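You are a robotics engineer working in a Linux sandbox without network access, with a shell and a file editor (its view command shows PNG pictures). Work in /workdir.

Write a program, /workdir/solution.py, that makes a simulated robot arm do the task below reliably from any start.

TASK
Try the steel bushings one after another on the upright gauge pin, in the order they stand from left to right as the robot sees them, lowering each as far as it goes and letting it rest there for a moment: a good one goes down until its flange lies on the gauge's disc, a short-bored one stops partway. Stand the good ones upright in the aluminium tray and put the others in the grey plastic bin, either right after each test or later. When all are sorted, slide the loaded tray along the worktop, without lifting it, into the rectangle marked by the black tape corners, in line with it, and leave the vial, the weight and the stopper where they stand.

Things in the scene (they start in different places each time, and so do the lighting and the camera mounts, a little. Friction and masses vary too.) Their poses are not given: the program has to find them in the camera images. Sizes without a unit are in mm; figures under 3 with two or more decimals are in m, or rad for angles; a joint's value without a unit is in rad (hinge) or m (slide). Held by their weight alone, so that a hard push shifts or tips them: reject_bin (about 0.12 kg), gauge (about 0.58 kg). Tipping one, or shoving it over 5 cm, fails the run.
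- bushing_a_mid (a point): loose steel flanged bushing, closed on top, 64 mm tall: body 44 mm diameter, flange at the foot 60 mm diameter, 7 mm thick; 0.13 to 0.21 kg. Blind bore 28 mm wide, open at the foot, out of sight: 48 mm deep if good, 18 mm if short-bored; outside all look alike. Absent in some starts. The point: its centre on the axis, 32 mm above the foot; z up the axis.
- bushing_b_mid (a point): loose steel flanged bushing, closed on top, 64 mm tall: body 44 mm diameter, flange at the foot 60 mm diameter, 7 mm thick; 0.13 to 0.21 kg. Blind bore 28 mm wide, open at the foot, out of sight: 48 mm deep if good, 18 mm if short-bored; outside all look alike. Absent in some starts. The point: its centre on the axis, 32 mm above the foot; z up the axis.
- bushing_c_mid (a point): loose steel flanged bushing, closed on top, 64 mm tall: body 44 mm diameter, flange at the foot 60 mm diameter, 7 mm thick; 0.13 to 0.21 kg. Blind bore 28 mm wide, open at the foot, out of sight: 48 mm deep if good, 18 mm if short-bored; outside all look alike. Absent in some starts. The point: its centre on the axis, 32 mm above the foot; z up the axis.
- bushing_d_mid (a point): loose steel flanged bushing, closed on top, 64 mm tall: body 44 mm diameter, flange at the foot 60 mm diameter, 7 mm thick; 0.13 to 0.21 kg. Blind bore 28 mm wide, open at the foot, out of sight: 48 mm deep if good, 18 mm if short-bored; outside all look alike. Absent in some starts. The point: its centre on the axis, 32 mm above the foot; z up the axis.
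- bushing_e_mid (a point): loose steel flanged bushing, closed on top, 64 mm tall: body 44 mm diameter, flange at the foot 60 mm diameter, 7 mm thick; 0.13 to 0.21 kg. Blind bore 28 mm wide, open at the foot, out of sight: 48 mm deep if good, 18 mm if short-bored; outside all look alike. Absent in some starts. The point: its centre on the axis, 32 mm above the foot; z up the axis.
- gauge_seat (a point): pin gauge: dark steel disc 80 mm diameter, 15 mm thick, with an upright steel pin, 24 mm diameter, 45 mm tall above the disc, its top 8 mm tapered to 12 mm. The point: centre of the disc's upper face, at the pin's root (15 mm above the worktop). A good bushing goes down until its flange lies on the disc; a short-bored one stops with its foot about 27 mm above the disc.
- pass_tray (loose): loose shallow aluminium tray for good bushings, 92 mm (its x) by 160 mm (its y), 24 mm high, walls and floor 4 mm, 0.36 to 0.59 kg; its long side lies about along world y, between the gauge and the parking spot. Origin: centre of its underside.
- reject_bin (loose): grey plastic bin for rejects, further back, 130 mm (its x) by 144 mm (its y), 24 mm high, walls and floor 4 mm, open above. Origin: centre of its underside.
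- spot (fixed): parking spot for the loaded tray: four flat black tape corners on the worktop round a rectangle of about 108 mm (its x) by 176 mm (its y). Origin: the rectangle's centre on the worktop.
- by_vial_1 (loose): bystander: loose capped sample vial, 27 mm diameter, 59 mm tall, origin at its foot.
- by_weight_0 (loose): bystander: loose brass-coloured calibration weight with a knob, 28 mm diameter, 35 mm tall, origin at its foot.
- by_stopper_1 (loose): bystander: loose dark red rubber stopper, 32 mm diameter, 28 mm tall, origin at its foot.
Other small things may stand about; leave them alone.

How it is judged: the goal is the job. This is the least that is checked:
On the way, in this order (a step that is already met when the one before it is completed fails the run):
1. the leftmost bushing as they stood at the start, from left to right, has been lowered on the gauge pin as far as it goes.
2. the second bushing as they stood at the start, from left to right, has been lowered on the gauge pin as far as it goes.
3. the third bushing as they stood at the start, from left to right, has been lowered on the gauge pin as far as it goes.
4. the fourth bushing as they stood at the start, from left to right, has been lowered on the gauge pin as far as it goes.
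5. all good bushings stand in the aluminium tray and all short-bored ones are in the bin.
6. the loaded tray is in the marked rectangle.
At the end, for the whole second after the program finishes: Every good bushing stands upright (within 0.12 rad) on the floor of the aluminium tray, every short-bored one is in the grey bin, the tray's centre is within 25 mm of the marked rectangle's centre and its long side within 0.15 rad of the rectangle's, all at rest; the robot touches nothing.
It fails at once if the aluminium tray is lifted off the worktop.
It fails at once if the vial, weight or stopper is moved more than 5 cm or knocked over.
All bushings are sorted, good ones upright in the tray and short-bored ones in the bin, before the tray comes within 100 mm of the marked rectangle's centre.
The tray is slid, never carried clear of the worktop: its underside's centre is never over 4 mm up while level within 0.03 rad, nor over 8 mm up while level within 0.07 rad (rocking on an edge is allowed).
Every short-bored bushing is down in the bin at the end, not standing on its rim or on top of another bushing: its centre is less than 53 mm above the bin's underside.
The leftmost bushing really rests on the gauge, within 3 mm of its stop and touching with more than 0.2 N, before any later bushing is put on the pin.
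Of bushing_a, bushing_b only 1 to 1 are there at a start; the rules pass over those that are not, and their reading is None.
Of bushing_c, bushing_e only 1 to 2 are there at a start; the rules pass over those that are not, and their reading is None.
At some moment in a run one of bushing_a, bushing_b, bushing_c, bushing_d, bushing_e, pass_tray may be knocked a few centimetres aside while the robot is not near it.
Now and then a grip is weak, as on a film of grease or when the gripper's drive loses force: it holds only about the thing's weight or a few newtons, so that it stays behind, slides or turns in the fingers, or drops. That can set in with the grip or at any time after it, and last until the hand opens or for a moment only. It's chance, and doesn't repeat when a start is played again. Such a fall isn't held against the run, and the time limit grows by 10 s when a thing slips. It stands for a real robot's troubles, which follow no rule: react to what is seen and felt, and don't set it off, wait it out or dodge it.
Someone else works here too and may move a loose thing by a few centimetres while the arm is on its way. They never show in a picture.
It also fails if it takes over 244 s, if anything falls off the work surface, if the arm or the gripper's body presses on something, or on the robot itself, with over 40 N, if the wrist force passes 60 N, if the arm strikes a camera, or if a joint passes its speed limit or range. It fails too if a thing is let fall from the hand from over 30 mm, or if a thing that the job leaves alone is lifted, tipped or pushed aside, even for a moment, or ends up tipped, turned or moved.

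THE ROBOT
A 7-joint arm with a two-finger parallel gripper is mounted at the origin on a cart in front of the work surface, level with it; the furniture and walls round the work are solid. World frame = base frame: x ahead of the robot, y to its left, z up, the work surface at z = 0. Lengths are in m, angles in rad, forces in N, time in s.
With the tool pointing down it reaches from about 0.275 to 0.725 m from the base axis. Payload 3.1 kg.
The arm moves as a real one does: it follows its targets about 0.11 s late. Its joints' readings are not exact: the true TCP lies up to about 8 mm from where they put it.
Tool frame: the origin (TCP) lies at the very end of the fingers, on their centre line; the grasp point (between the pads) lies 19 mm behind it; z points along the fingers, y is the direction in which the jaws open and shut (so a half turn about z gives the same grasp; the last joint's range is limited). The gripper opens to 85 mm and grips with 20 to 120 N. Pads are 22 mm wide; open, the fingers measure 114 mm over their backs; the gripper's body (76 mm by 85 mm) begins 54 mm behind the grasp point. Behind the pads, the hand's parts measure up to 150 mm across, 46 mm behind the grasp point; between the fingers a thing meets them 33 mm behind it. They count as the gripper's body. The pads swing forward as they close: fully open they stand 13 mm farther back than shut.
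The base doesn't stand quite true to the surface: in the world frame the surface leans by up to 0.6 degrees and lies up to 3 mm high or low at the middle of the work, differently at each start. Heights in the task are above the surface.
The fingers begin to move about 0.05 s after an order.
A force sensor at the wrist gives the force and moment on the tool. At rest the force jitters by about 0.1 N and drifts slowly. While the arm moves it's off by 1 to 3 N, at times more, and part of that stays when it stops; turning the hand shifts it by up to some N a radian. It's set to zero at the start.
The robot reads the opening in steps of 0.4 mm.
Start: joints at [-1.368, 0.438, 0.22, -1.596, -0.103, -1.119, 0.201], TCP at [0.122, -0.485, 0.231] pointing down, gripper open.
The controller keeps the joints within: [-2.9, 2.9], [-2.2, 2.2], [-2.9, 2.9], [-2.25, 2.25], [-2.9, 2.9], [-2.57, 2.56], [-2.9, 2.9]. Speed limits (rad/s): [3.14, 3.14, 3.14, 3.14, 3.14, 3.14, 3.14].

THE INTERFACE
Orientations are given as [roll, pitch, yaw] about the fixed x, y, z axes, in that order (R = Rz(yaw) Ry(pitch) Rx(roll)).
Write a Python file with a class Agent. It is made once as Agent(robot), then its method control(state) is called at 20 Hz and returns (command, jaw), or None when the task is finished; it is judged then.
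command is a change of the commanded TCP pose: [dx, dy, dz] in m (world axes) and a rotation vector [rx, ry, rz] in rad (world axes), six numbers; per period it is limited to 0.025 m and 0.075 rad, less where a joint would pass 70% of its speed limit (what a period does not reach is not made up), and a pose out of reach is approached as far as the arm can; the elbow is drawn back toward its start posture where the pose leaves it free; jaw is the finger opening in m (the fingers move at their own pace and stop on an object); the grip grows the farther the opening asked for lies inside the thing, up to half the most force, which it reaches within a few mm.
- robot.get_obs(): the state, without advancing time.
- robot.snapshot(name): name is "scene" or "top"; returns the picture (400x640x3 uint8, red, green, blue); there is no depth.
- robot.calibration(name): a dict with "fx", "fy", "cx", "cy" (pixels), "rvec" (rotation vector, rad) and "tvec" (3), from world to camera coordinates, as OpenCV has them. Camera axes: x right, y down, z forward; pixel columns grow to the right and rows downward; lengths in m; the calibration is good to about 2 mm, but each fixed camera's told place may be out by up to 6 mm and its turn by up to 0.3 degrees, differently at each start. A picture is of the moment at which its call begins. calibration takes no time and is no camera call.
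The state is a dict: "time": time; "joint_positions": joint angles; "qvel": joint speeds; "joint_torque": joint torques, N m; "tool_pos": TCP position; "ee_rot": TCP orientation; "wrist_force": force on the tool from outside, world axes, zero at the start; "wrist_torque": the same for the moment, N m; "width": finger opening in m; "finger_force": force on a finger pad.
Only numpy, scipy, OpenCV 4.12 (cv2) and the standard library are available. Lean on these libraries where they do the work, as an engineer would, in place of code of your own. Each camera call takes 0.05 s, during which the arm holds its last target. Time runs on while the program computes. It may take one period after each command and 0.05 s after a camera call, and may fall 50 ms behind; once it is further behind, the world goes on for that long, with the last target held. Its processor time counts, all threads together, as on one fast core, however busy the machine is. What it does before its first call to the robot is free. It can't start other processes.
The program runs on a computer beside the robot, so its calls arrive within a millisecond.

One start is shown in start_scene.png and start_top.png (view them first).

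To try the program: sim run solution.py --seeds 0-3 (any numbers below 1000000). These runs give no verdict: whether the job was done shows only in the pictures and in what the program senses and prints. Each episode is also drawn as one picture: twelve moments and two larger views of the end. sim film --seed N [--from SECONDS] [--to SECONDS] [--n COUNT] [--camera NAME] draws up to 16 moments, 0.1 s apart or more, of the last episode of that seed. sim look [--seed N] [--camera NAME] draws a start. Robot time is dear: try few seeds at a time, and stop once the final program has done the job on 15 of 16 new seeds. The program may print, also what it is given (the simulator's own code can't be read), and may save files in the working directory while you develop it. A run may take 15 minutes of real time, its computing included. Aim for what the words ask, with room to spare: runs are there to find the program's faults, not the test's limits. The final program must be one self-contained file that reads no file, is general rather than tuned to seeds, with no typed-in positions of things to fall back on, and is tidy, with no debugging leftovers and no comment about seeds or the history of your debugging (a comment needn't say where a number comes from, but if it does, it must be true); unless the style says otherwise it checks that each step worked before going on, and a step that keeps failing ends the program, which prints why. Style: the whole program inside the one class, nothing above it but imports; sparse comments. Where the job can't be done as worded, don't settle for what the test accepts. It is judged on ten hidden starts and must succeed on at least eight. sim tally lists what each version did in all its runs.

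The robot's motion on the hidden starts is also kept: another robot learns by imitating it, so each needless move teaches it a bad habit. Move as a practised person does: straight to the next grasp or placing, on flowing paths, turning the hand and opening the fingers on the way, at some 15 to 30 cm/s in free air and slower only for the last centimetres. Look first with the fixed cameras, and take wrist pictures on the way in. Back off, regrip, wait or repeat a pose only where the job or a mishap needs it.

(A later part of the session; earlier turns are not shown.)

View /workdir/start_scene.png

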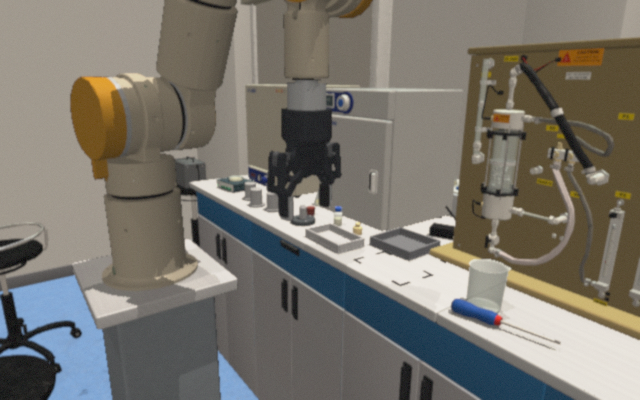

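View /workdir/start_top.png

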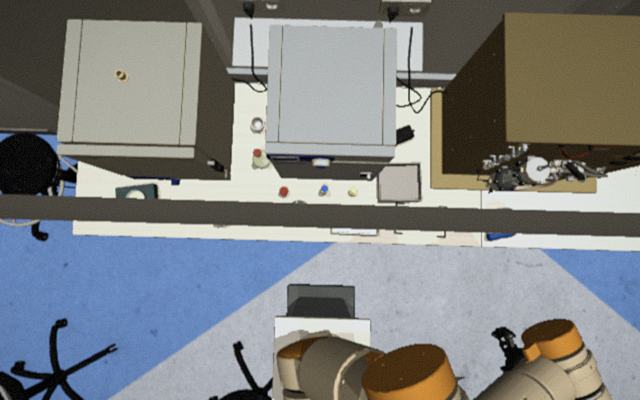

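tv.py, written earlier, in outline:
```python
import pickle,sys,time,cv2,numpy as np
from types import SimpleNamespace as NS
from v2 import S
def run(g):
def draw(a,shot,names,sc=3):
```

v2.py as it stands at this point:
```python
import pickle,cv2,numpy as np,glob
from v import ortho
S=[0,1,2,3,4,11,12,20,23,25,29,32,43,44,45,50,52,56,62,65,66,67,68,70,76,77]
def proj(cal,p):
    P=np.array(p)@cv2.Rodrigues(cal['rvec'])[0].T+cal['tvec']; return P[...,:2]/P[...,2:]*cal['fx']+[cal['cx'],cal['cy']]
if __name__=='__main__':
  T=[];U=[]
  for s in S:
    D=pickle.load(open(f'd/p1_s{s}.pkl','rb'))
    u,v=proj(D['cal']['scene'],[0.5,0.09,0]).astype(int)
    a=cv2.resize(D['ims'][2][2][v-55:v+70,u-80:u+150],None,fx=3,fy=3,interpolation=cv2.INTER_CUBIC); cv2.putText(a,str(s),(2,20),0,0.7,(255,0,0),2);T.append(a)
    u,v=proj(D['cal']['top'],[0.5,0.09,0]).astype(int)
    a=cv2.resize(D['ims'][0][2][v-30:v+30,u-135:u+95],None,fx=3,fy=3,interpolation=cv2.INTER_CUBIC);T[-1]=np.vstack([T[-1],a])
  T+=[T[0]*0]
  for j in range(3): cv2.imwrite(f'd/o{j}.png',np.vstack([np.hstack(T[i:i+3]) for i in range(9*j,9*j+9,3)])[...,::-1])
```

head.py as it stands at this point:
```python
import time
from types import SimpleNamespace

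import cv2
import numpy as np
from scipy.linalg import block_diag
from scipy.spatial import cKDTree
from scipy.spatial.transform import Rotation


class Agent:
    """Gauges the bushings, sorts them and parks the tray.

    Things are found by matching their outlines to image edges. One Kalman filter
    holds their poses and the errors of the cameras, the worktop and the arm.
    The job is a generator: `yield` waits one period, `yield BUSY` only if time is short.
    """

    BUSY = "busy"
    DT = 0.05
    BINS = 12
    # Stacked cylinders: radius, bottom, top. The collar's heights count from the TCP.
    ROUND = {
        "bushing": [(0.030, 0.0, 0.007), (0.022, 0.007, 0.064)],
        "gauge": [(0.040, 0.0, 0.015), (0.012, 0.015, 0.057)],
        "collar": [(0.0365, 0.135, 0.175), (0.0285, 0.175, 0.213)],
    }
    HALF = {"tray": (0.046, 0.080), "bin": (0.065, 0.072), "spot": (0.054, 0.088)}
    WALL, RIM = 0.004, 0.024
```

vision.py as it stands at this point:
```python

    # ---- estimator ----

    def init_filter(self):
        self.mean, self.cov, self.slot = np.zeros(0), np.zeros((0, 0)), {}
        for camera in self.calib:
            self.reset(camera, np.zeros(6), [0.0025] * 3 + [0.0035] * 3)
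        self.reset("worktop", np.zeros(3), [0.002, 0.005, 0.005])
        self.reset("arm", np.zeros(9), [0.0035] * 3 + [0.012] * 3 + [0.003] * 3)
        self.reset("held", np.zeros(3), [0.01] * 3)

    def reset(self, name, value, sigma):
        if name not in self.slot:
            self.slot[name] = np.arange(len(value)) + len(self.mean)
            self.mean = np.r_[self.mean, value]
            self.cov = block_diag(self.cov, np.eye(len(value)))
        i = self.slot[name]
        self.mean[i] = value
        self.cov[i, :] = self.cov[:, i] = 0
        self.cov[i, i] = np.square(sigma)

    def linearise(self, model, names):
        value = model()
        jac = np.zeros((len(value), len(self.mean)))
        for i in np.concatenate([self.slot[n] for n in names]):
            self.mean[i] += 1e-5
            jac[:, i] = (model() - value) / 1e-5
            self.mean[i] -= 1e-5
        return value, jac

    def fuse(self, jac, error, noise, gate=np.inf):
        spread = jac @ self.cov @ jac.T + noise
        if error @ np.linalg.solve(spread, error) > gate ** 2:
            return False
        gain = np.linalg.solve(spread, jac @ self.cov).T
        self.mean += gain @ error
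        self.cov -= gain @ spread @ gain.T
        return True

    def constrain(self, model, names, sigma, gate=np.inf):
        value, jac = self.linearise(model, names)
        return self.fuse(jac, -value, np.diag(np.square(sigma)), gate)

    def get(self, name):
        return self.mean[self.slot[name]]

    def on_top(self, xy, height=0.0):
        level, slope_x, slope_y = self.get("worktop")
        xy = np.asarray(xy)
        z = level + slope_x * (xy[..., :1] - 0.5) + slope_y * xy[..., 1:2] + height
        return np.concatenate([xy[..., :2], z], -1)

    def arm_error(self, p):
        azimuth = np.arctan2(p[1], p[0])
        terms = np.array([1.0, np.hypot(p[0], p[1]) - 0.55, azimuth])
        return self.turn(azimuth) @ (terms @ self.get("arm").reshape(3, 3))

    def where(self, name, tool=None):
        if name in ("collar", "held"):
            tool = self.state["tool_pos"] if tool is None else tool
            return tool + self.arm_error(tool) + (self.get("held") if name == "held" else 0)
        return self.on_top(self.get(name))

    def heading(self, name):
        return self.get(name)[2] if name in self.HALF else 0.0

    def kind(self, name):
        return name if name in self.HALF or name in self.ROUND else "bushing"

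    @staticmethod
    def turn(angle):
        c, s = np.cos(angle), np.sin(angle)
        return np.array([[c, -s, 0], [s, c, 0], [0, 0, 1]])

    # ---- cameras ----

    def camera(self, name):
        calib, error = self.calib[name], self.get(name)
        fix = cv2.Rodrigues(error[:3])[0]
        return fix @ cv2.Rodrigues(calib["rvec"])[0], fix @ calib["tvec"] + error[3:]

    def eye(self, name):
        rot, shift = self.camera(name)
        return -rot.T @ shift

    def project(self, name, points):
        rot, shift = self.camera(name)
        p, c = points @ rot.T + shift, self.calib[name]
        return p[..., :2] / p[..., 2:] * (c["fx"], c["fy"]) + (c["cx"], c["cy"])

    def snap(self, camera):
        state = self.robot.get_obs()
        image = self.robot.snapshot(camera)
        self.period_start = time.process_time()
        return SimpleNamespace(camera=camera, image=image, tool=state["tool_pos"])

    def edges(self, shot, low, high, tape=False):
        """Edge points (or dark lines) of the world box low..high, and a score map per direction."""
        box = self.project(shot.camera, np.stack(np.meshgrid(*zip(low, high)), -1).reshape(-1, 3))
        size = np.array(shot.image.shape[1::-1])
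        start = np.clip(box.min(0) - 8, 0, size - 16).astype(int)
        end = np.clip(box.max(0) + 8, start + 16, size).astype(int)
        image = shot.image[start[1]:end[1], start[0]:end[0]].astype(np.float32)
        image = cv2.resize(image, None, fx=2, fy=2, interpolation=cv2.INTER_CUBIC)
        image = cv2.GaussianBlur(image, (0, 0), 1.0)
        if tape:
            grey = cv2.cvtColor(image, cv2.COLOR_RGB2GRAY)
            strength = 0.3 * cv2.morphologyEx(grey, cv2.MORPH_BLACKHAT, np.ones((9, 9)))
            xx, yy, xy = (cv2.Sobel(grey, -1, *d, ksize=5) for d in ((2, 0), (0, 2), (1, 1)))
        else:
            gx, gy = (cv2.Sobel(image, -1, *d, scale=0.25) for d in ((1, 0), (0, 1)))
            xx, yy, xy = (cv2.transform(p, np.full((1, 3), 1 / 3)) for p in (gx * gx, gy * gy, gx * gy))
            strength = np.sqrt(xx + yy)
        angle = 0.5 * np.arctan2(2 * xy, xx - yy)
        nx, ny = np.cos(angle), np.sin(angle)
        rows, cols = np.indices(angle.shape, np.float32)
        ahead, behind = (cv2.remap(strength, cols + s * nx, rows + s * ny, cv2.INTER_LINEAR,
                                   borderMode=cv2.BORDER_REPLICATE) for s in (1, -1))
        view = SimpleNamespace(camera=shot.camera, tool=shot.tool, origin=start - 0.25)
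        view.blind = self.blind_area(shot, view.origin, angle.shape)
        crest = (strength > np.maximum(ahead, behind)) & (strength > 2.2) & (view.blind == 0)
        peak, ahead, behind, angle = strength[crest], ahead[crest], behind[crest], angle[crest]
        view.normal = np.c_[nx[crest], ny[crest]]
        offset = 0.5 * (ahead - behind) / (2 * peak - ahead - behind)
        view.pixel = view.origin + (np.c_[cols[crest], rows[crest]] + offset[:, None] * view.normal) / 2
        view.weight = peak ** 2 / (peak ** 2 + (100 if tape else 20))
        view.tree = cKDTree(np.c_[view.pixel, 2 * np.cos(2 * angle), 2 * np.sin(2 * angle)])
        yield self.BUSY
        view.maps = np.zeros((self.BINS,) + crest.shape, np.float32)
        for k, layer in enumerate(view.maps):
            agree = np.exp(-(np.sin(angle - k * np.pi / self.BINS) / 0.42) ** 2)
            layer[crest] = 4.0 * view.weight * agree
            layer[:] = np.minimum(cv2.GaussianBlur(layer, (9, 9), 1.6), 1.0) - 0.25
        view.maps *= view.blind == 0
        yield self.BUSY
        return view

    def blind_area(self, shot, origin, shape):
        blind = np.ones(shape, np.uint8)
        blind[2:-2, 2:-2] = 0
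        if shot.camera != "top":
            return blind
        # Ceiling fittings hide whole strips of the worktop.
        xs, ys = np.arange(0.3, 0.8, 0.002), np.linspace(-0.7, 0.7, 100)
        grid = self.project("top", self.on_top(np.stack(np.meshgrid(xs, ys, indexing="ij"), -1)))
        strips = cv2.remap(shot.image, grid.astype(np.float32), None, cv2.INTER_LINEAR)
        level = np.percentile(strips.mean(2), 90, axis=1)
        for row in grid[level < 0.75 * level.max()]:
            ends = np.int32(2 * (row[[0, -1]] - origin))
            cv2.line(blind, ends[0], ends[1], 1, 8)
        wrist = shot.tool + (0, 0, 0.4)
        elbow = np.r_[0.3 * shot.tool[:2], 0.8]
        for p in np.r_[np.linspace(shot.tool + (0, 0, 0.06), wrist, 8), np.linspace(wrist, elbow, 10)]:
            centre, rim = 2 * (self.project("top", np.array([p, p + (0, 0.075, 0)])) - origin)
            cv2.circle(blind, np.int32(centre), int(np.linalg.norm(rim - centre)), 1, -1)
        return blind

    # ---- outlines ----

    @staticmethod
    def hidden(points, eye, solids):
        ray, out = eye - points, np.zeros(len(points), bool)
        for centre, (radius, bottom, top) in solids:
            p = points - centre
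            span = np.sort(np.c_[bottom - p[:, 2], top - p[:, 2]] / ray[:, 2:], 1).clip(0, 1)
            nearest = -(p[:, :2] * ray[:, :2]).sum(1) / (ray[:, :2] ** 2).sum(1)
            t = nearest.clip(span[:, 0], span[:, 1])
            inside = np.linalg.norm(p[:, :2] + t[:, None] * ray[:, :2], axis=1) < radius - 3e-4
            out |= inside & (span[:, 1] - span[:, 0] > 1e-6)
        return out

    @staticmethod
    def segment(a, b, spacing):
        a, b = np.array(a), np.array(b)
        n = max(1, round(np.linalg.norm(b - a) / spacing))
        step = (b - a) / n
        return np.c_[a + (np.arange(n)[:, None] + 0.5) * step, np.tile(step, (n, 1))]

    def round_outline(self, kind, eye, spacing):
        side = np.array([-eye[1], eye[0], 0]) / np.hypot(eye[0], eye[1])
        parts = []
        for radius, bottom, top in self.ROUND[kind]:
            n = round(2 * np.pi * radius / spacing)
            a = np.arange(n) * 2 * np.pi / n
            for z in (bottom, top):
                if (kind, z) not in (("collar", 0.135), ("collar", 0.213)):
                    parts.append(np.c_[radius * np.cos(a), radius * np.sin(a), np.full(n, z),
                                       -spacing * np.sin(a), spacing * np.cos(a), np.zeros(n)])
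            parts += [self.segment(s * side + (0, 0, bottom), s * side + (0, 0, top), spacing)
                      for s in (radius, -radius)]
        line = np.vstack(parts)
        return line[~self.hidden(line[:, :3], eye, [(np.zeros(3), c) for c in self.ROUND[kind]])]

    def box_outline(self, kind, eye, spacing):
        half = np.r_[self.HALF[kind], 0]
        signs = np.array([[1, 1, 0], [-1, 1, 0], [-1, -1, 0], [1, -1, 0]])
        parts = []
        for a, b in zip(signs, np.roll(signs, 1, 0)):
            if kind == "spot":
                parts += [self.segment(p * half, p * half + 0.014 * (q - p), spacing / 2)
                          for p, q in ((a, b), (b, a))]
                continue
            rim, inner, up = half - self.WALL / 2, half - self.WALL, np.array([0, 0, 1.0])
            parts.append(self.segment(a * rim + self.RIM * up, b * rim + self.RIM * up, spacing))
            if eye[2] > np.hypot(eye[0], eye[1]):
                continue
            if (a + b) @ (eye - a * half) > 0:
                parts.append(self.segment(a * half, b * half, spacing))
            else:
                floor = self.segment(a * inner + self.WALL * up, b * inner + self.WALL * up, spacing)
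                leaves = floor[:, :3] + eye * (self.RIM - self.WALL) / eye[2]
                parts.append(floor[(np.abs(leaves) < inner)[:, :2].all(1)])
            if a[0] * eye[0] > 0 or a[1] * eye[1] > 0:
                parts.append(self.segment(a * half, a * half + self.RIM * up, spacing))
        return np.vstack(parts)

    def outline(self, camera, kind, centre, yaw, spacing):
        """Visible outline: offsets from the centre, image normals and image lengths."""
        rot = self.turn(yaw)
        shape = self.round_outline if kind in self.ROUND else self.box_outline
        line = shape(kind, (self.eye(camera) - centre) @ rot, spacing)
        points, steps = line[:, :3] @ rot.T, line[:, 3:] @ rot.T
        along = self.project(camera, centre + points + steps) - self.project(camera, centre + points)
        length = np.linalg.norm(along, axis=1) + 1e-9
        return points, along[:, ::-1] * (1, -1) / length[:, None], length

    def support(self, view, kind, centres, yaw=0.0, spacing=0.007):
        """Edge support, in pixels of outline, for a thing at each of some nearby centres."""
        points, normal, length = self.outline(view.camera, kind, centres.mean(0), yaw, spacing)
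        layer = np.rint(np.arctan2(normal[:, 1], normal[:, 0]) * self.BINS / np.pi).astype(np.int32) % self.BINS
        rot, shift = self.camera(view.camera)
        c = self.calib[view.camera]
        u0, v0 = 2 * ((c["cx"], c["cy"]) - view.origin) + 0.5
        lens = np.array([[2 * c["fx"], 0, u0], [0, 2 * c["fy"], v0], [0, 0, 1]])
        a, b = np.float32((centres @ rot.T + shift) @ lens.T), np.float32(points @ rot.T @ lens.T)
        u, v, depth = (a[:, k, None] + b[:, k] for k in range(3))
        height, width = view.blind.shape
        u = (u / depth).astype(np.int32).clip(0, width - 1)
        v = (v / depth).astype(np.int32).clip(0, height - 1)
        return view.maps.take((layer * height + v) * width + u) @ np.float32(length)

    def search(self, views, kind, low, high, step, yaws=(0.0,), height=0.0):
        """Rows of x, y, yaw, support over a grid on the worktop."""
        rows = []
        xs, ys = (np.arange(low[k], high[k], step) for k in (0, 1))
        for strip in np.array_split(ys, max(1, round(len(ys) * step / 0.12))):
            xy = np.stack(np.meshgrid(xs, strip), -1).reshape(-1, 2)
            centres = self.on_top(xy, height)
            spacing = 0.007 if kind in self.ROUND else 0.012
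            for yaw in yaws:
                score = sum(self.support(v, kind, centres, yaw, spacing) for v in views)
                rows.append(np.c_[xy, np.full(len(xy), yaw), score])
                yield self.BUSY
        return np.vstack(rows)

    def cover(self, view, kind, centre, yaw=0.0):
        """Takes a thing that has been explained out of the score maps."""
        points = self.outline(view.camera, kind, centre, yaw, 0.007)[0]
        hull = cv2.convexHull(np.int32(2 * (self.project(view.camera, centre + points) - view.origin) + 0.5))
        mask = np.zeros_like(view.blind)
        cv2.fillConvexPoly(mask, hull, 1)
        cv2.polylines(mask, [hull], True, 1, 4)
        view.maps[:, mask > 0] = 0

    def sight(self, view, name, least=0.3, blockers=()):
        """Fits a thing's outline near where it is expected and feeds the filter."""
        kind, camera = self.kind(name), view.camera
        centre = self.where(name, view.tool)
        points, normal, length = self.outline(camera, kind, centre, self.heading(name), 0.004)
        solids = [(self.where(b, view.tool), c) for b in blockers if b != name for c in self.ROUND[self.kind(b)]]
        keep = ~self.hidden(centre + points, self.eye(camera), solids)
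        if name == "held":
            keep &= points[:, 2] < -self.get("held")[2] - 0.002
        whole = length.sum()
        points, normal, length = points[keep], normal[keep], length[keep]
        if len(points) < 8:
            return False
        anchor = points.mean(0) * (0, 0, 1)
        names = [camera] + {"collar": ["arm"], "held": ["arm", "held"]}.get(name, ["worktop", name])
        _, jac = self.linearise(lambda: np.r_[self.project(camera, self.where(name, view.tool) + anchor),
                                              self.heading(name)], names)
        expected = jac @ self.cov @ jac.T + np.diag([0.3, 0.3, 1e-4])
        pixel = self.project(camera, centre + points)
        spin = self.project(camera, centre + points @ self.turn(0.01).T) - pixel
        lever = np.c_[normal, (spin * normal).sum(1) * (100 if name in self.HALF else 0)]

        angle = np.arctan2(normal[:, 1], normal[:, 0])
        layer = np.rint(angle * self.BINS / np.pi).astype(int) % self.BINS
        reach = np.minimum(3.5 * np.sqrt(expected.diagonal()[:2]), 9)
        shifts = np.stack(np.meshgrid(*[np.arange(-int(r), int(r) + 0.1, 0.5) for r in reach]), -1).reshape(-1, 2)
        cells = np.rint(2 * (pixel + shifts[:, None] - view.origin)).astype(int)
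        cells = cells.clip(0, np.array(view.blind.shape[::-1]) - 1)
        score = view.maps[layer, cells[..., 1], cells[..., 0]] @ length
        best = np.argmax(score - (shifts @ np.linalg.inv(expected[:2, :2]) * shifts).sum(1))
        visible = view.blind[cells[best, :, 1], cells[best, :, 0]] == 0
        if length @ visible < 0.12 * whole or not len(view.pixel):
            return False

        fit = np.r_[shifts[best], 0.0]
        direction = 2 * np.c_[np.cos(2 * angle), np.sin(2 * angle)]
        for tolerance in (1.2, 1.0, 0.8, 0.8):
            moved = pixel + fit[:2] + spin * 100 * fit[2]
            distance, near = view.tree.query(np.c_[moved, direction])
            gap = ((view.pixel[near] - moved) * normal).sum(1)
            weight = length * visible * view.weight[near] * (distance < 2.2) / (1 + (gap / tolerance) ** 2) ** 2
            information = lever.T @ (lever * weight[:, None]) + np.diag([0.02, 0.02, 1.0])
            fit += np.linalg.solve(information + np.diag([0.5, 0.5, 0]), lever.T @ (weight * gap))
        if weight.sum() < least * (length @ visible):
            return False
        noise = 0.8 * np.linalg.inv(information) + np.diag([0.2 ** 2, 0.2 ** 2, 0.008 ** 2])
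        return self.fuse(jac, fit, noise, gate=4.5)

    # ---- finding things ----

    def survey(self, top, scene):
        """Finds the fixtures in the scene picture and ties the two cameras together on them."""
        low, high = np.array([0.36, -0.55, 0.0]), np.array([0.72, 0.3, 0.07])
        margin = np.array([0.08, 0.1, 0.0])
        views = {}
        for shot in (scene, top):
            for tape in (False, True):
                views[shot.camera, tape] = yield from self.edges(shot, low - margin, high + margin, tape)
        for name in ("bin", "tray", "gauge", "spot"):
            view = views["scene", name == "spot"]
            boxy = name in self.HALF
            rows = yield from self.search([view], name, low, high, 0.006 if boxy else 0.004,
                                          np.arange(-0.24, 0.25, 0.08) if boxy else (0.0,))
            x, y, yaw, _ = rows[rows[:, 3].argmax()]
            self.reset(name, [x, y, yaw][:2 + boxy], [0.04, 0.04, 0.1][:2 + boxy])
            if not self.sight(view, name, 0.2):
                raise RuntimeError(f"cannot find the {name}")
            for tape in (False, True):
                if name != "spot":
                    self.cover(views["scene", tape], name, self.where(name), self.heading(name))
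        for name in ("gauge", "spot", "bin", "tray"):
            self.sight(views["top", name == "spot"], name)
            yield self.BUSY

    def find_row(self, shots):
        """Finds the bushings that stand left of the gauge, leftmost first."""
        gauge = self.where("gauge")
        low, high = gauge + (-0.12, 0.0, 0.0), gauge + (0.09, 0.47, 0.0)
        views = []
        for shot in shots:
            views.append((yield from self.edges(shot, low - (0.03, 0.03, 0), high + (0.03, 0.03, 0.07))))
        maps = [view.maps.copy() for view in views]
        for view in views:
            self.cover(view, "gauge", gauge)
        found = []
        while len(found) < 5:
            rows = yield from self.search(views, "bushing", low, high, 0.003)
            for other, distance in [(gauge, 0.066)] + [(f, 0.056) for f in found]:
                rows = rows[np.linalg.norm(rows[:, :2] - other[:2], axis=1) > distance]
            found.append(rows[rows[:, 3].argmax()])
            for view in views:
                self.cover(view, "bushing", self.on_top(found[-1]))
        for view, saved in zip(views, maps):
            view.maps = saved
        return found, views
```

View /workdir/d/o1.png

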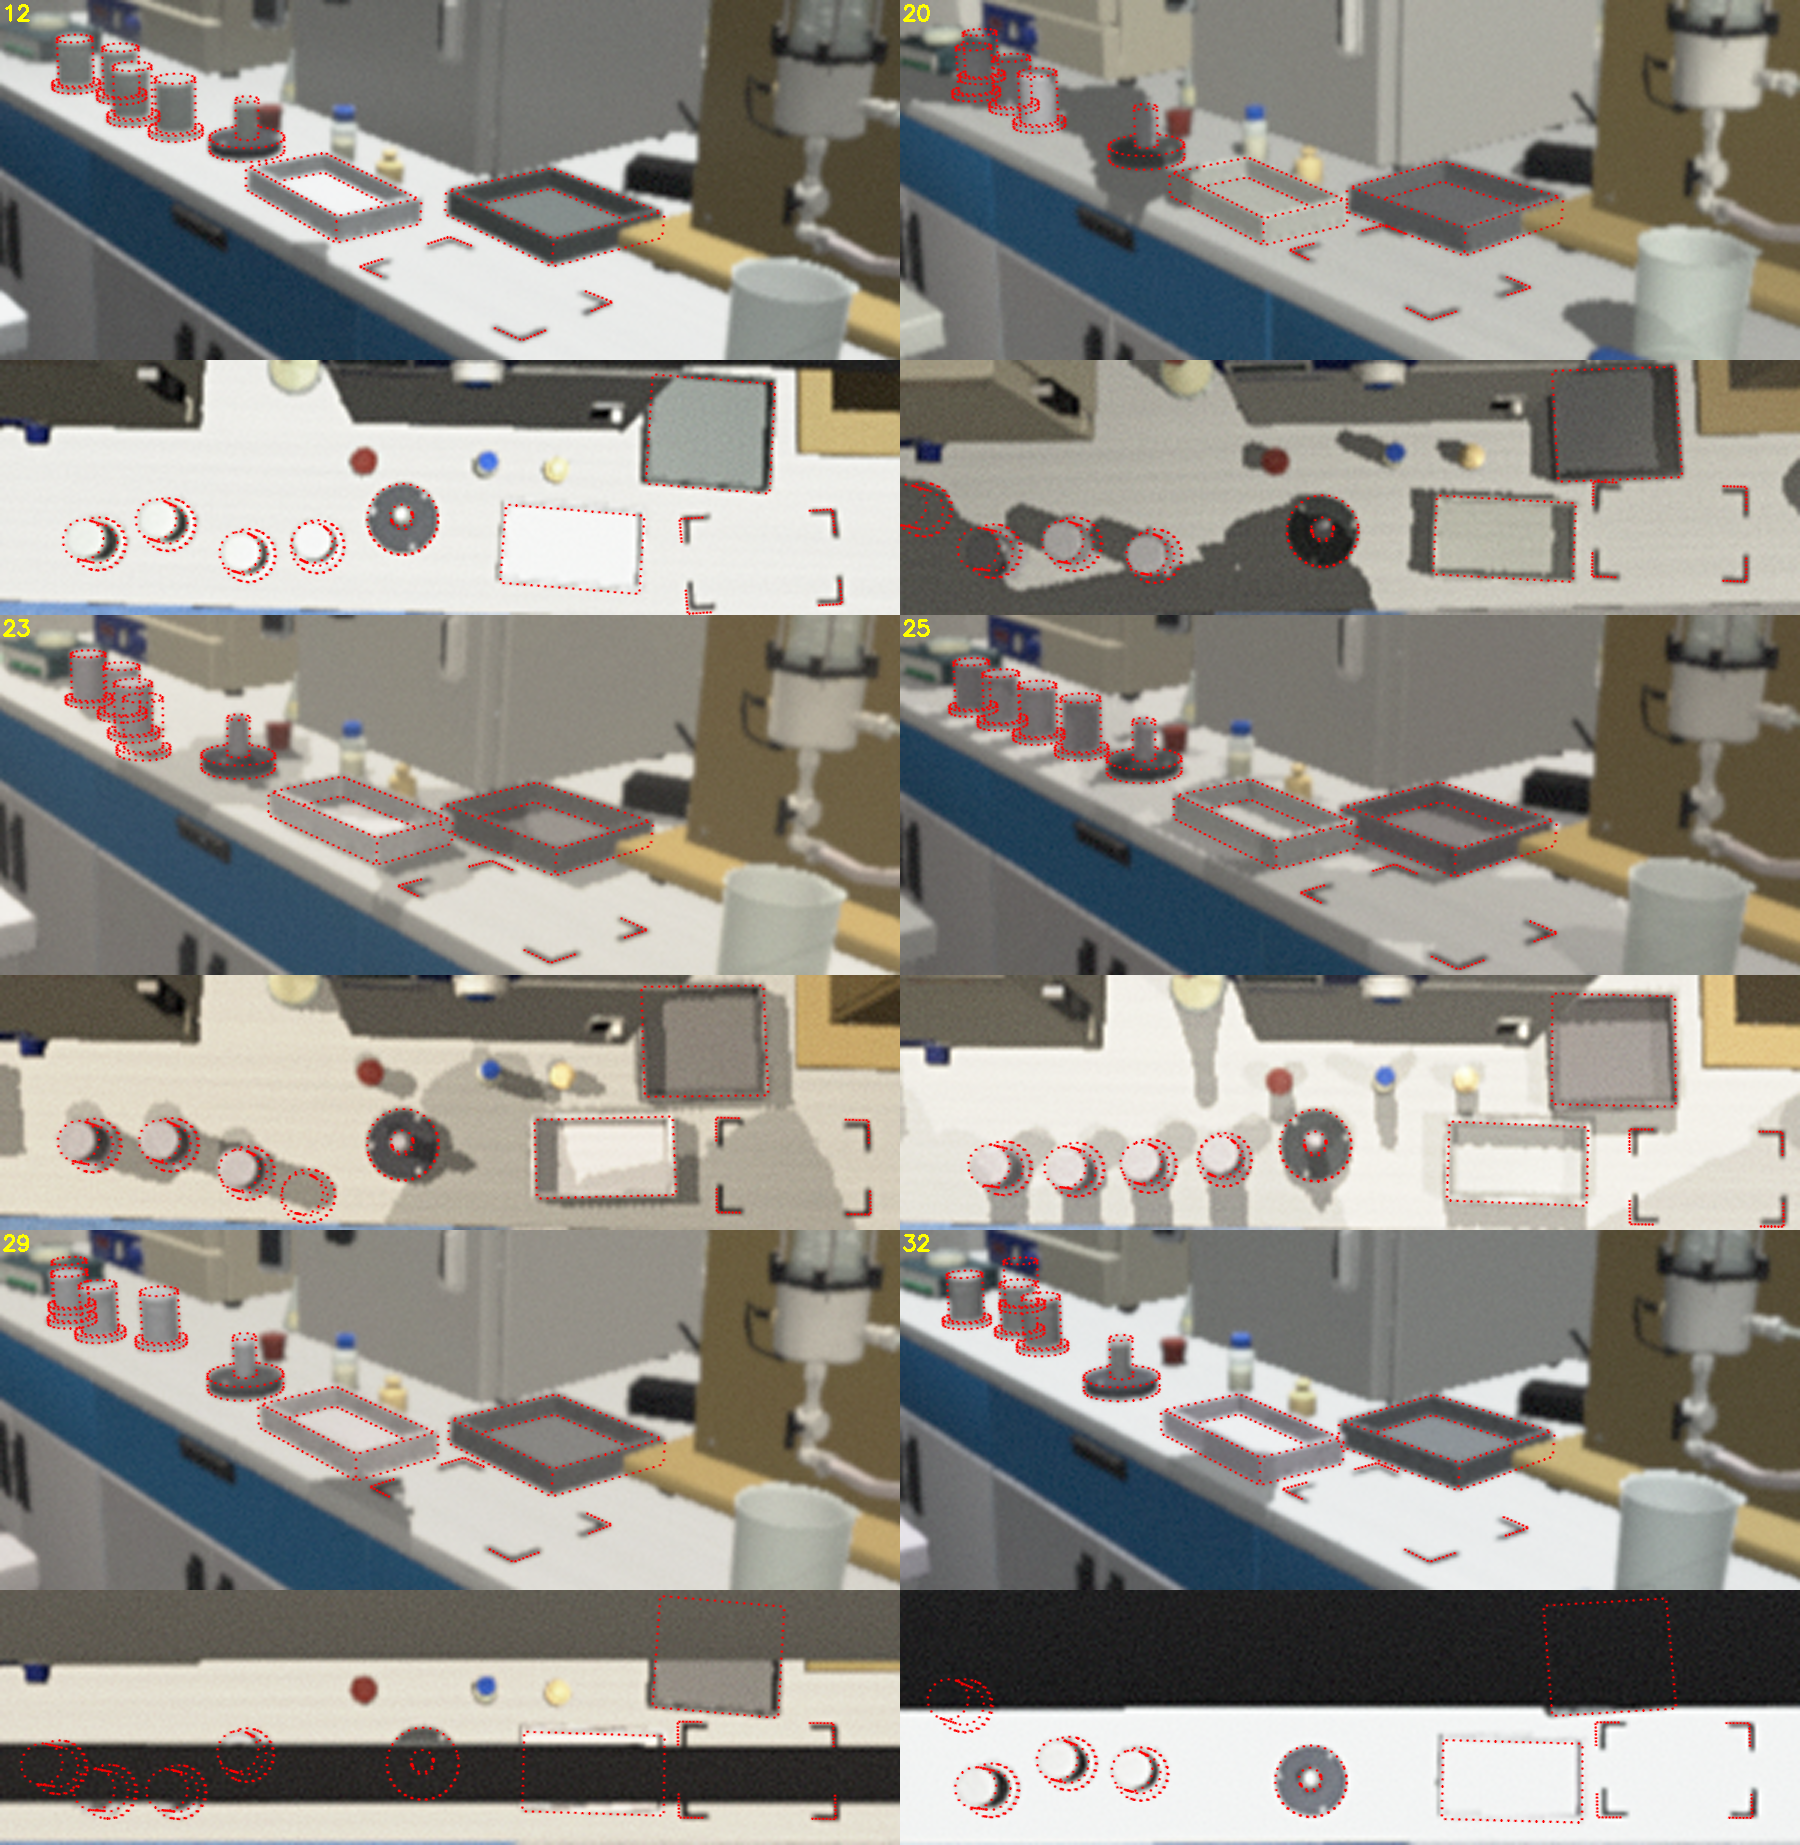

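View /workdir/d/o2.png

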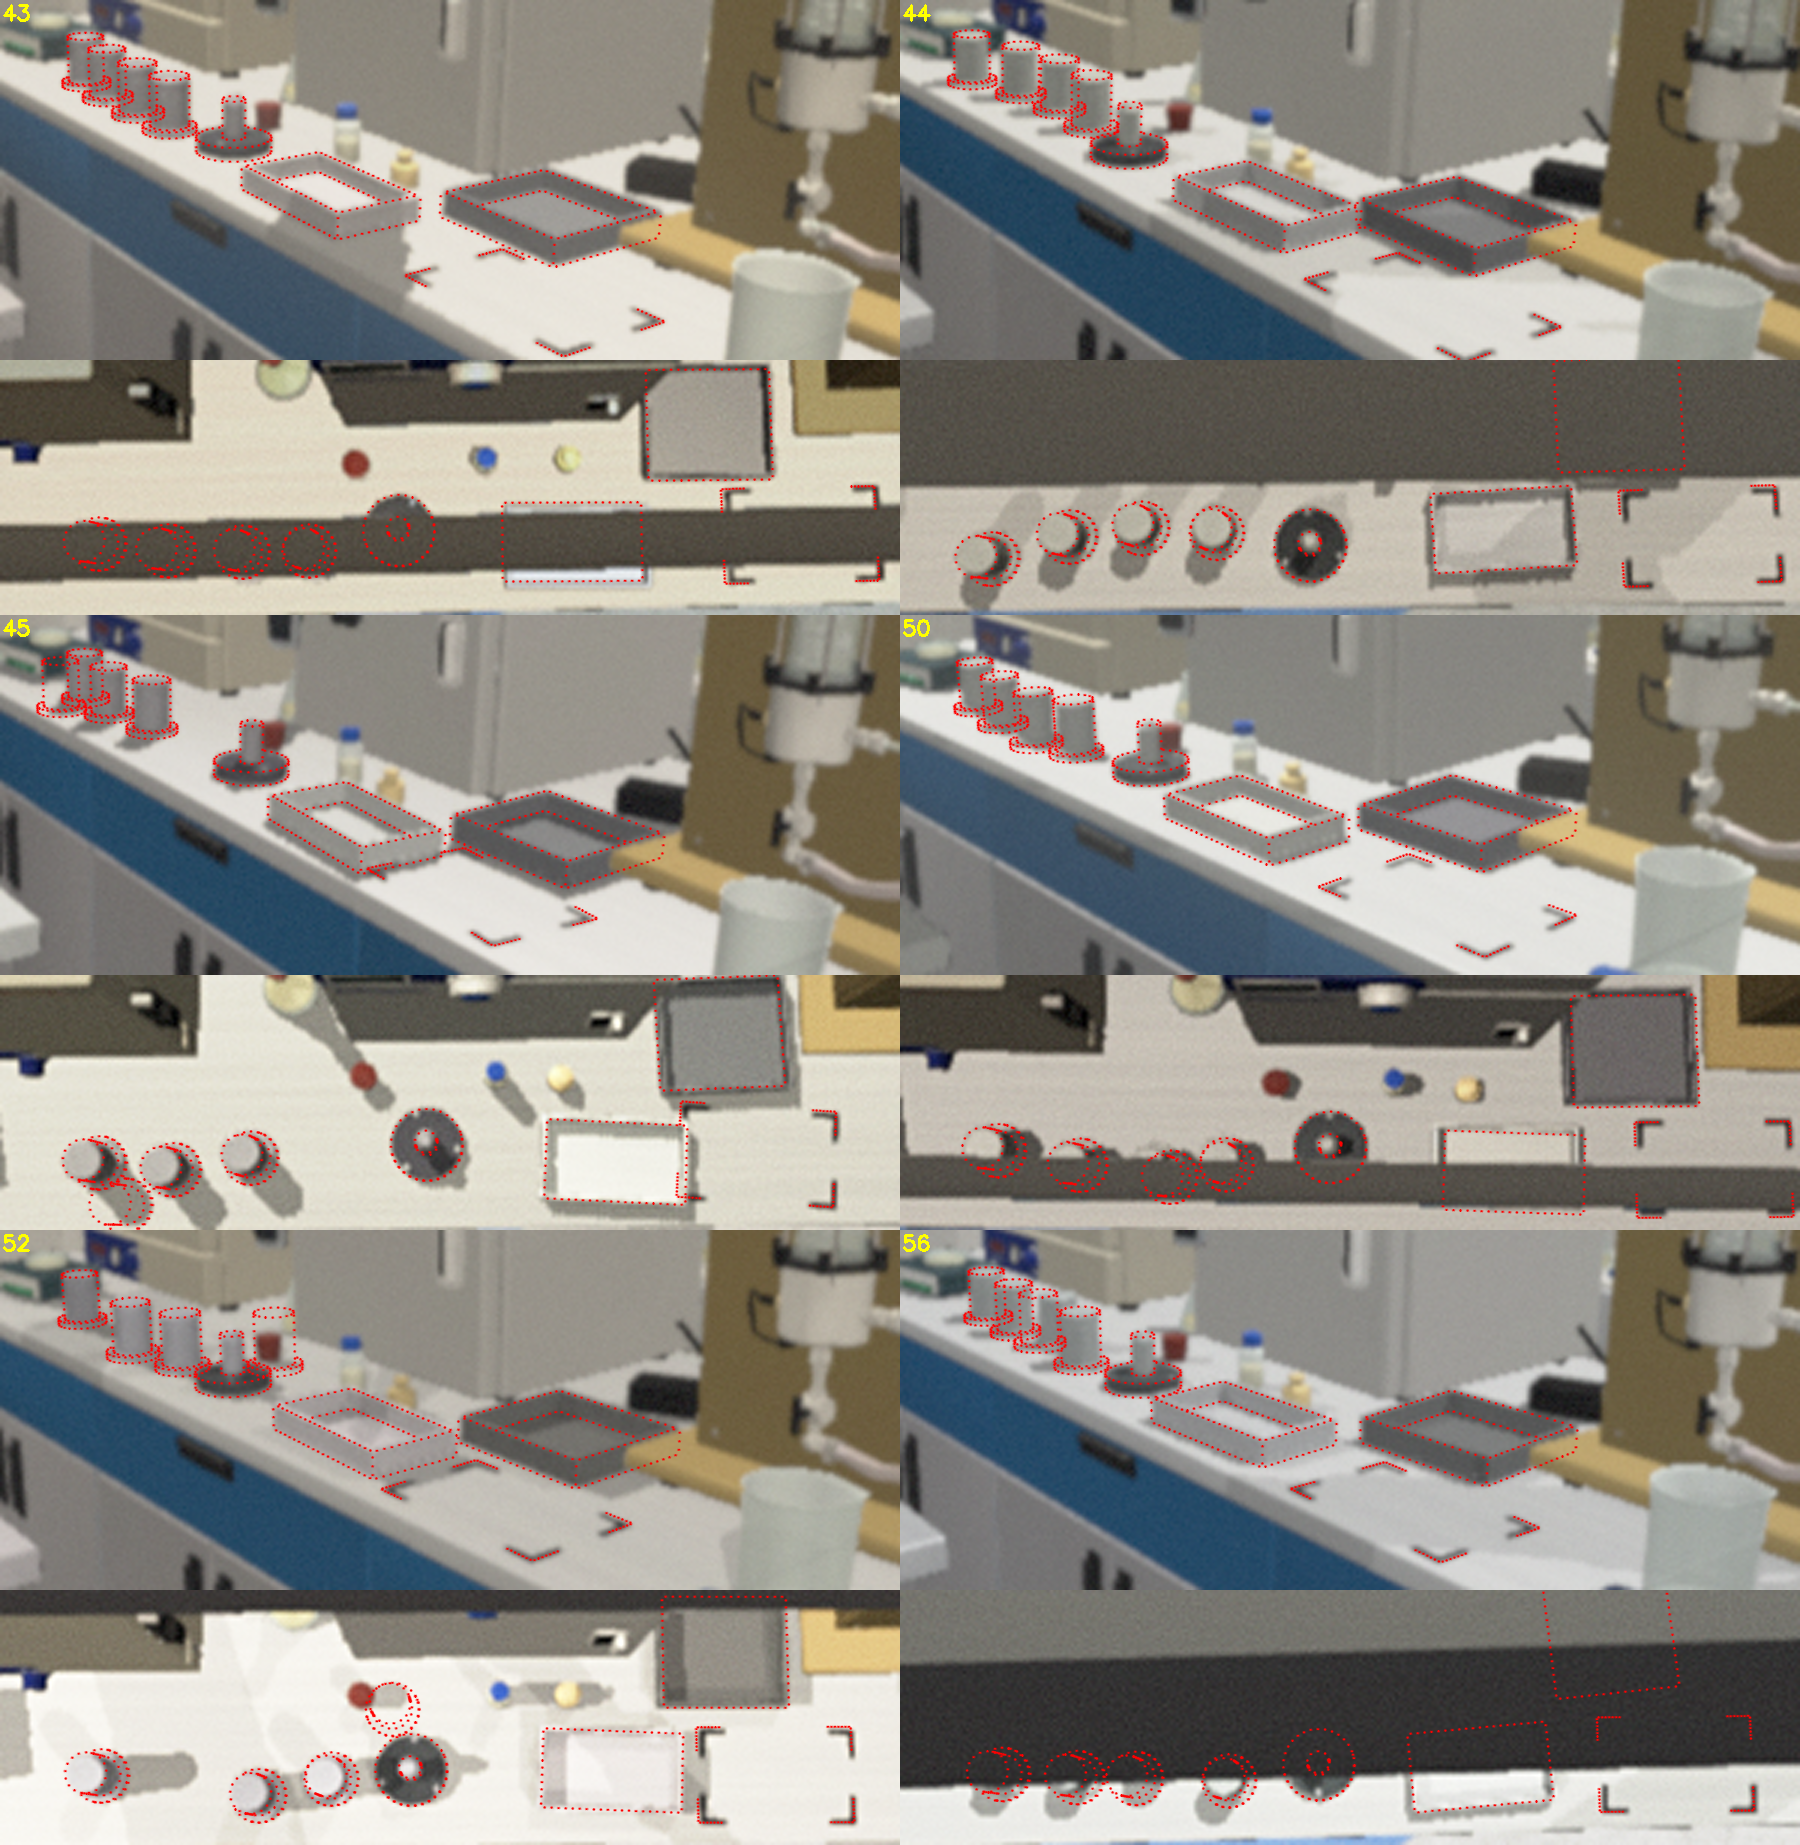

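```bash
cd /workdir; cat > tv2.py <<'E'
from tv import *
N=dict(zip(S,[3,3,4,3,3,3,4,3,3,4,3,3,4,4,3,4,3,4,4,3,3,4,4,3,3,3]))
st={}; res={}
for s in S:
    D=pickle.load(open(f'd/p1_s{s}.pkl','rb'))
    a=Agent.__new__(Agent); a.calib=D['cal']; a.init_filter()
    sh=[NS(camera=c,image=im,tool=t['tool_pos']) for c,t,im in D['ims']]
    try: run(a.survey(sh[0],sh[2]))
    except RuntimeError: continue
    f,views=run(a.find_row([sh[0],sh[2]]))
    names=[]
    for i,r in enumerate(f[:N[s]]): a.reset(f'b{i}',r[:2],[.01,.01]); names.append(f'b{i}')
    for n in names:
        for v in views: a.sight(v,n,0.2,names+['gauge'])
    for shot in (sh[0],sh[2]):
      for n in names+['gauge','tray','bin','spot']:
        v=run(a.edges(shot,[.35,-.55,0],[.75,.55,.07],n=='spot'))
        c=a.where(n); k=a.kind(n); p,nr,l=a.outline(v.camera,k,c,a.heading(n),0.004)
        keep=~a.hidden(c+p,a.eye(v.camera),[(a.where(b),cc) for b in names+['gauge'] if b!=n for cc in a.ROUND[a.kind(b)]])
        px=a.project(v.camera,c+p); cell=np.rint(2*(px-v.origin)).astype(int); ang=np.arctan2(nr[:,1],nr[:,0]); lay=np.rint(ang*12/np.pi).astype(int)%12
        keep&=v.blind[cell[:,1],cell[:,0]]==0
        m=v.maps[lay,cell[:,1],cell[:,0]]+.25
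        d,ne=v.tree.query(np.c_[px,2*np.cos(2*ang),2*np.sin(2*ang)])
        e=a.eye(v.camera)-c; loc=p@a.turn(a.heading(n))
        for i in np.where(keep)[0]:
            z=round(p[i,2]*1000,1)
            if k in a.ROUND:
                ring=z in(0,7,15,57,64); r=round(np.hypot(*p[i,:2])*1000)
                key=(v.camera,k,r,z if ring else -1,('front' if p[i,:2]@e[:2]>0 else 'back') if ring else '')
                out=a.project(v.camera,c+p[i]*[1.05,1.05,1])-px[i]
            else:
                h=a.HALF[k]; ax=int(abs(loc[i,1])-h[1]>abs(loc[i,0])-h[0])
                key=(v.camera,k,z if z in(0,4,24) else -1,'+-'[int(loc[i,ax]<0)]+'xy'[ax])
                out=a.project(v.camera,c+p[i]+a.turn(a.heading(n))[:,ax]*np.sign(loc[i,ax])*.001)-px[i]
            g=(v.pixel[ne[i]]-px[i])@nr[i]*np.sign(out@nr[i])
            st.setdefault(key,[]).append((m[i],g if d[i]<2.2 else np.nan,l[i]))
for k in sorted(st):
    x=np.array(st[k]); print(k,len(x),'hit %.2f  out %.2f px  sd %.2f'%(np.average(x[:,0],weights=x[:,2]),np.nanmedian(x[:,1]),np.nanstd(x[:,1])))
E
OMP_NUM_THREADS=1 python3 tv2.py
```

```text
('scene', 'bin', -1, '+x') 90 hit 0.14  out -0.61 px  sd 0.52
('scene', 'bin', -1, '+y') 60 hit 0.50  out -0.59 px  sd 0.48
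('scene', 'bin', -1, '-x') 198 hit 0.29  out -0.13 px  sd 0.67
('scene', 'bin', -1, '-y') 102 hit 0.13  out -0.34 px  sd 0.63
('scene', 'bin', np.float64(0.0), '-x') 900 hit 0.71  out -0.19 px  sd 0.52
('scene', 'bin', np.float64(0.0), '-y') 800 hit 0.47  out -0.14 px  sd 0.62
('scene', 'bin', np.float64(4.0), '+x') 622 hit 0.57  out 0.02 px  sd 0.64
('scene', 'bin', np.float64(4.0), '+y') 507 hit 0.51  out 0.03 px  sd 0.61
('scene', 'bin', np.float64(24.0), '+x') 875 hit 0.74  out 0.20 px  sd 0.46
('scene', 'bin', np.float64(24.0), '+y') 800 hit 0.73  out 0.10 px  sd 0.42
('scene', 'bin', np.float64(24.0), '-x') 875 hit 0.71  out 0.16 px  sd 0.39
('scene', 'bin', np.float64(24.0), '-y') 800 hit 0.63  out 0.12 px  sd 0.61
('scene', 'bushing', 22, -1, '') 2028 hit 0.51  out -0.09 px  sd 0.50
('scene', 'bushing', 22, np.float64(7.0), 'back') 98 hit 0.31  out 0.52 px  sd 0.71
('scene', 'bushing', 22, np.float64(7.0), 'front') 1313 hit 0.20  out -0.66 px  sd 0.93
('scene', 'bushing', 22, np.float64(64.0), 'back') 1464 hit 0.34  out -0.09 px  sd 0.75
('scene', 'bushing', 22, np.float64(64.0), 'front') 1511 hit 0.46  out 0.28 px  sd 0.54
('scene', 'bushing', 30, -1, '') 257 hit 0.25  out -0.26 px  sd 0.55
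('scene', 'bushing', 30, np.float64(0.0), 'back') 110 hit 0.26  out -0.03 px  sd 0.57
('scene', 'bushing', 30, np.float64(0.0), 'front') 1615 hit 0.53  out -0.20 px  sd 0.55
('scene', 'bushing', 30, np.float64(7.0), 'back') 724 hit 0.20  out -0.65 px  sd 0.69
('scene', 'bushing', 30, np.float64(7.0), 'front') 1660 hit 0.17  out 0.97 px  sd 1.16
('scene', 'gauge', 12, -1, '') 500 hit 0.39  out -0.14 px  sd 0.52
('scene', 'gauge', 12, np.float64(15.0), 'front') 250 hit 0.36  out -0.48 px  sd 0.58
('scene', 'gauge', 12, np.float64(57.0), 'back') 225 hit 0.37  out -0.47 px  sd 0.48
('scene', 'gauge', 12, np.float64(57.0), 'front') 250 hit 0.14  out 0.59 px  sd 1.23
('scene', 'gauge', 40, -1, '') 200 hit 0.64  out -0.21 px  sd 0.30
('scene', 'gauge', 40, np.float64(0.0), 'back') 47 hit 0.32  out 0.17 px  sd 0.44
('scene', 'gauge', 40, np.float64(0.0), 'front') 800 hit 0.60  out -0.57 px  sd 0.53
('scene', 'gauge', 40, np.float64(15.0), 'back') 618 hit 0.51  out -0.40 px  sd 0.49
('scene', 'gauge', 40, np.float64(15.0), 'front') 800 hit 0.41  out 0.09 px  sd 0.40
('scene', 'spot', np.float64(0.0), '+x') 700 hit 0.20  out -0.91 px  sd 0.47
('scene', 'spot', np.float64(0.0), '+y') 700 hit 0.21  out -0.99 px  sd 0.46
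('scene', 'spot', np.float64(0.0), '-x') 700 hit 0.55  out -0.14 px  sd 0.46
('scene', 'spot', np.float64(0.0), '-y') 700 hit 0.55  out -0.28 px  sd 0.49
('scene', 'tray', -1, '+x') 108 hit 0.52  out -0.20 px  sd 0.54
('scene', 'tray', -1, '+y') 42 hit 0.53  out -0.30 px  sd 0.31
('scene', 'tray', -1, '-x') 198 hit 0.41  out -0.13 px  sd 0.65
('scene', 'tray', -1, '-y') 102 hit 0.33  out -0.15 px  sd 0.63
('scene', 'tray', np.float64(0.0), '-x') 1000 hit 0.56  out -0.13 px  sd 0.64
('scene', 'tray', np.float64(0.0), '-y') 575 hit 0.57  out -0.14 px  sd 0.57
('scene', 'tray', np.float64(4.0), '+x') 679 hit 0.60  out 0.24 px  sd 0.68
('scene', 'tray', np.float64(4.0), '+y') 319 hit 0.48  out 0.17 px  sd 0.58
('scene', 'tray', np.float64(24.0), '+x') 975 hit 0.74  out -0.15 px  sd 0.45
('scene', 'tray', np.float64(24.0), '+y') 550 hit 0.61  out -0.12 px  sd 0.62
('scene', 'tray', np.float64(24.0), '-x') 975 hit 0.79  out 0.04 px  sd 0.44
('scene', 'tray', np.float64(24.0), '-y') 550 hit 0.66  out 0.25 px  sd 0.48
('top', 'bin', np.float64(24.0), '+x') 470 hit 0.64  out -0.09 px  sd 0.83
('top', 'bin', np.float64(24.0), '+y') 419 hit 0.64  out -0.07 px  sd 0.54
('top', 'bin', np.float64(24.0), '-x') 581 hit 0.70  out 0.00 px  sd 0.42
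('top', 'bin', np.float64(24.0), '-y') 416 hit 0.78  out -0.08 px  sd 0.43
('top', 'bushing', 22, -1, '') 1921 hit 0.44  out 0.20 px  sd 0.78
('top', 'bushing', 22, np.float64(7.0), 'back') 67 hit 0.52  out 0.26 px  sd 0.47
('top', 'bushing', 22, np.float64(7.0), 'front') 1175 hit 0.66  out -0.19 px  sd 0.49
('top', 'bushing', 22, np.float64(64.0), 'back') 1145 hit 0.52  out 0.10 px  sd 0.60
('top', 'bushing', 22, np.float64(64.0), 'front') 1170 hit 0.64  out -0.38 px  sd 0.62
('top', 'bushing', 30, -1, '') 276 hit 0.26  out 0.13 px  sd 0.87
('top', 'bushing', 30, np.float64(0.0), 'back') 136 hit 0.29  out -0.04 px  sd 0.86
('top', 'bushing', 30, np.float64(0.0), 'front') 1603 hit 0.47  out 0.20 px  sd 0.60
('top', 'bushing', 30, np.float64(7.0), 'back') 927 hit 0.41  out -0.01 px  sd 0.69
('top', 'bushing', 30, np.float64(7.0), 'front') 1601 hit 0.42  out 0.36 px  sd 0.66
('top', 'gauge', 12, -1, '') 386 hit 0.29  out -0.48 px  sd 0.96
('top', 'gauge', 12, np.float64(15.0), 'back') 7 hit 0.22  out 0.20 px  sd 1.16
('top', 'gauge', 12, np.float64(15.0), 'front') 186 hit 0.26  out -0.22 px  sd 0.99
('top', 'gauge', 12, np.float64(57.0), 'back') 177 hit 0.36  out -0.50 px  sd 0.81
('top', 'gauge', 12, np.float64(57.0), 'front') 188 hit 0.31  out -0.64 px  sd 0.94
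('top', 'gauge', 40, -1, '') 111 hit 0.49  out 0.17 px  sd 0.42
('top', 'gauge', 40, np.float64(0.0), 'front') 597 hit 0.76  out -0.08 px  sd 0.43
('top', 'gauge', 40, np.float64(15.0), 'back') 584 hit 0.77  out -0.05 px  sd 0.35
('top', 'gauge', 40, np.float64(15.0), 'front') 637 hit 0.76  out -0.01 px  sd 0.41
('top', 'spot', np.float64(0.0), '+x') 532 hit 0.30  out -1.08 px  sd 0.62
('top', 'spot', np.float64(0.0), '+y') 559 hit 0.17  out -1.55 px  sd 0.69
('top', 'spot', np.float64(0.0), '-x') 700 hit 0.46  out -0.39 px  sd 0.58
('top', 'spot', np.float64(0.0), '-y') 556 hit 0.55  out -0.07 px  sd 0.65
('top', 'tray', np.float64(24.0), '+x') 714 hit 0.74  out -0.07 px  sd 0.43
('top', 'tray', np.float64(24.0), '+y') 435 hit 0.78  out 0.09 px  sd 0.48
('top', 'tray', np.float64(24.0), '-x') 962 hit 0.67  out 0.07 px  sd 0.53
('top', 'tray', np.float64(24.0), '-y') 423 hit 0.81  out -0.07 px  sd 0.33
```

```bash
cd /workdir; python3 - <<'E'
h=open('head.py').read()
h=h.replace('"spot": (0.054, 0.088)','"spot": (0.0515, 0.0855)')
open('head.py','w').write(h)
v=open('vision.py').read()
v=v.replace('''        parts = []
        for radius, bottom, top in self.ROUND[kind]:''','''        steep = eye[2] > np.hypot(eye[0], eye[1])
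        faint = {"collar": (0.135, 0.213), "bushing": (0.0,) if steep else (0.007,), "gauge": (0.057,) * int(steep)}
        parts = []
        for radius, bottom, top in self.ROUND[kind]:''')
v=v.replace('if (kind, z) not in (("collar", 0.135), ("collar", 0.213)):','if z not in faint[kind]:')
v=v.replace('''            found.append(rows[rows[:, 3].argmax()])
''','''            if found:
                rows[:, 3] -= 3 * ((rows[:, 0] - np.mean(found, 0)[0]) / 0.04) ** 4
            found.append(rows[rows[:, 3].argmax()])
''')
open('vision.py','w').write(v)
E
OMP_NUM_THREADS=1 python3 tv.py | cut -c1-70;OMP_NUM_THREADS=1 python3 tv2.py | grep spot
```

```text
0 0.31 0.08 tga+ tsp+ tbi+ ttr+ [53, 42, 42, -11, -8] ('gauge', [504, 
1 0.28 0.08 tga+ tsp+ tbi+ ttr+ [65, 58, 52, -6, -7] ('gauge', [491, 1
2 0.28 0.08 tga+ tsp+ tbi+ ttr+ [52, 35, 30, 23, -19] ('gauge', [507, 
3 0.29 0.07 tga+ tsp+ tbi- ttr+ [66, 64, 53, -15, -16] ('gauge', [481,
4 0.29 0.08 tga+ tsp+ tbi+ ttr+ [38, 30, 28, 0, -4] ('gauge', [492, 73
11 0.31 0.08 tga+ tsp+ tbi+ ttr+ [48, 37, 29, -1, 0] ('gauge', [485, 8
12 0.28 0.08 tga+ tsp+ tbi+ ttr+ [71, 68, 53, 53, -21] ('gauge', [509,
20 0.27 0.08 tga+ tsp+ tbi+ ttr+ [42, 27, 10, -12, -12] ('gauge', [494
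23 0.27 0.08 tga+ tsp+ tbi+ ttr+ [51, 43, 35, -1, -9] ('gauge', [497, 
25 0.27 0.08 tga+ tsp+ tbi+ ttr+ [49, 36, 40, 31, -4] ('gauge', [496, 
29 0.27 0.07 tga+ tsp+ tbi+ ttr+ [31, 22, 17, 1, -5] ('gauge', [492, 7
32 0.26 0.07 tga+ tsp+ tbi+ ttr+ [60, 59, 52, -20, -19] ('gauge', [472
43 0.28 0.07 tga+ tsp+ tbi+ ttr+ [23, 10, 10, 13, 0] ('gauge', [495, 9
44 0.28 0.07 tga+ tsp+ tbi- ttr+ [52, 50, 42, 40, -10] ('gauge', [479,
45 0.28 0.08 tga+ tsp+ tbi+ ttr+ [50, 42, 40, 0, 0] ('gauge', [497, 70
50 0.28 0.08 tga+ tsp+ tbi+ ttr+ [21, 21, 13, 8, -5] ('gauge', [492, 6
52 0.27 0.08 tga+ tsp+ tbi+ ttr+ [49, 37, 36, -9, -16] ('gauge', [487,
56 0.27 0.07 tga+ tsp+ tbi- ttr+ [26, 17, 11, 10, 0] ('gauge', [492, 7
62 0.27 0.07 tga+ tsp+ tbi+ ttr+ [45, 45, 39, 23, -3] ('gauge', [497, 
65 0.27 0.07 tga+ tsp+ tbi+ ttr+ [25, 22, 19, 2, -3] ('gauge', [478, 8
66 0.27 0.08 tga+ tsp+ tbi+ ttr+ [40, 18, 17, -1, -7] ('gauge', [489, 
67 0.28 0.08 tga+ tsp+ tbi+ ttr+ [41, 38, 24, 22, -13] ('gauge', [482,
68 0.28 0.08 tga+ tsp+ tbi- ttr+ [45, 30, 26, 25, -4] ('gauge', [491, 
70 0.27 0.07 tga+ tsp+ tbi+ ttr+ [62, 59, 57, -3, -16] ('gauge', [487,
76 0.27 0.07 tga+ tsp+ tbi+ ttr+ [45, 39, 32, -4, -5] ('gauge', [488, 
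77 0.28 0.07 tga+ tsp+ tbi- ttr+ [47, 46, 40, 1, -13] ('gauge', [489, 
('scene', 'spot', np.float64(0.0), '+x') 728 hit 0.40  out -0.20 px  sd 0.43
('scene', 'spot', np.float64(0.0), '+y') 728 hit 0.45  out -0.16 px  sd 0.41
('scene', 'spot', np.float64(0.0), '-x') 728 hit 0.60  out -0.08 px  sd 0.35
('scene', 'spot', np.float64(0.0), '-y') 728 hit 0.61  out -0.27 px  sd 0.41
('top', 'spot', np.float64(0.0), '+x') 518 hit 0.65  out -0.03 px  sd 0.21
('top', 'spot', np.float64(0.0), '+y') 570 hit 0.68  out -0.25 px  sd 0.24
('top', 'spot', np.float64(0.0), '-x') 714 hit 0.66  out -0.19 px  sd 0.22
('top', 'spot', np.float64(0.0), '-y') 569 hit 0.72  out -0.06 px  sd 0.24
```

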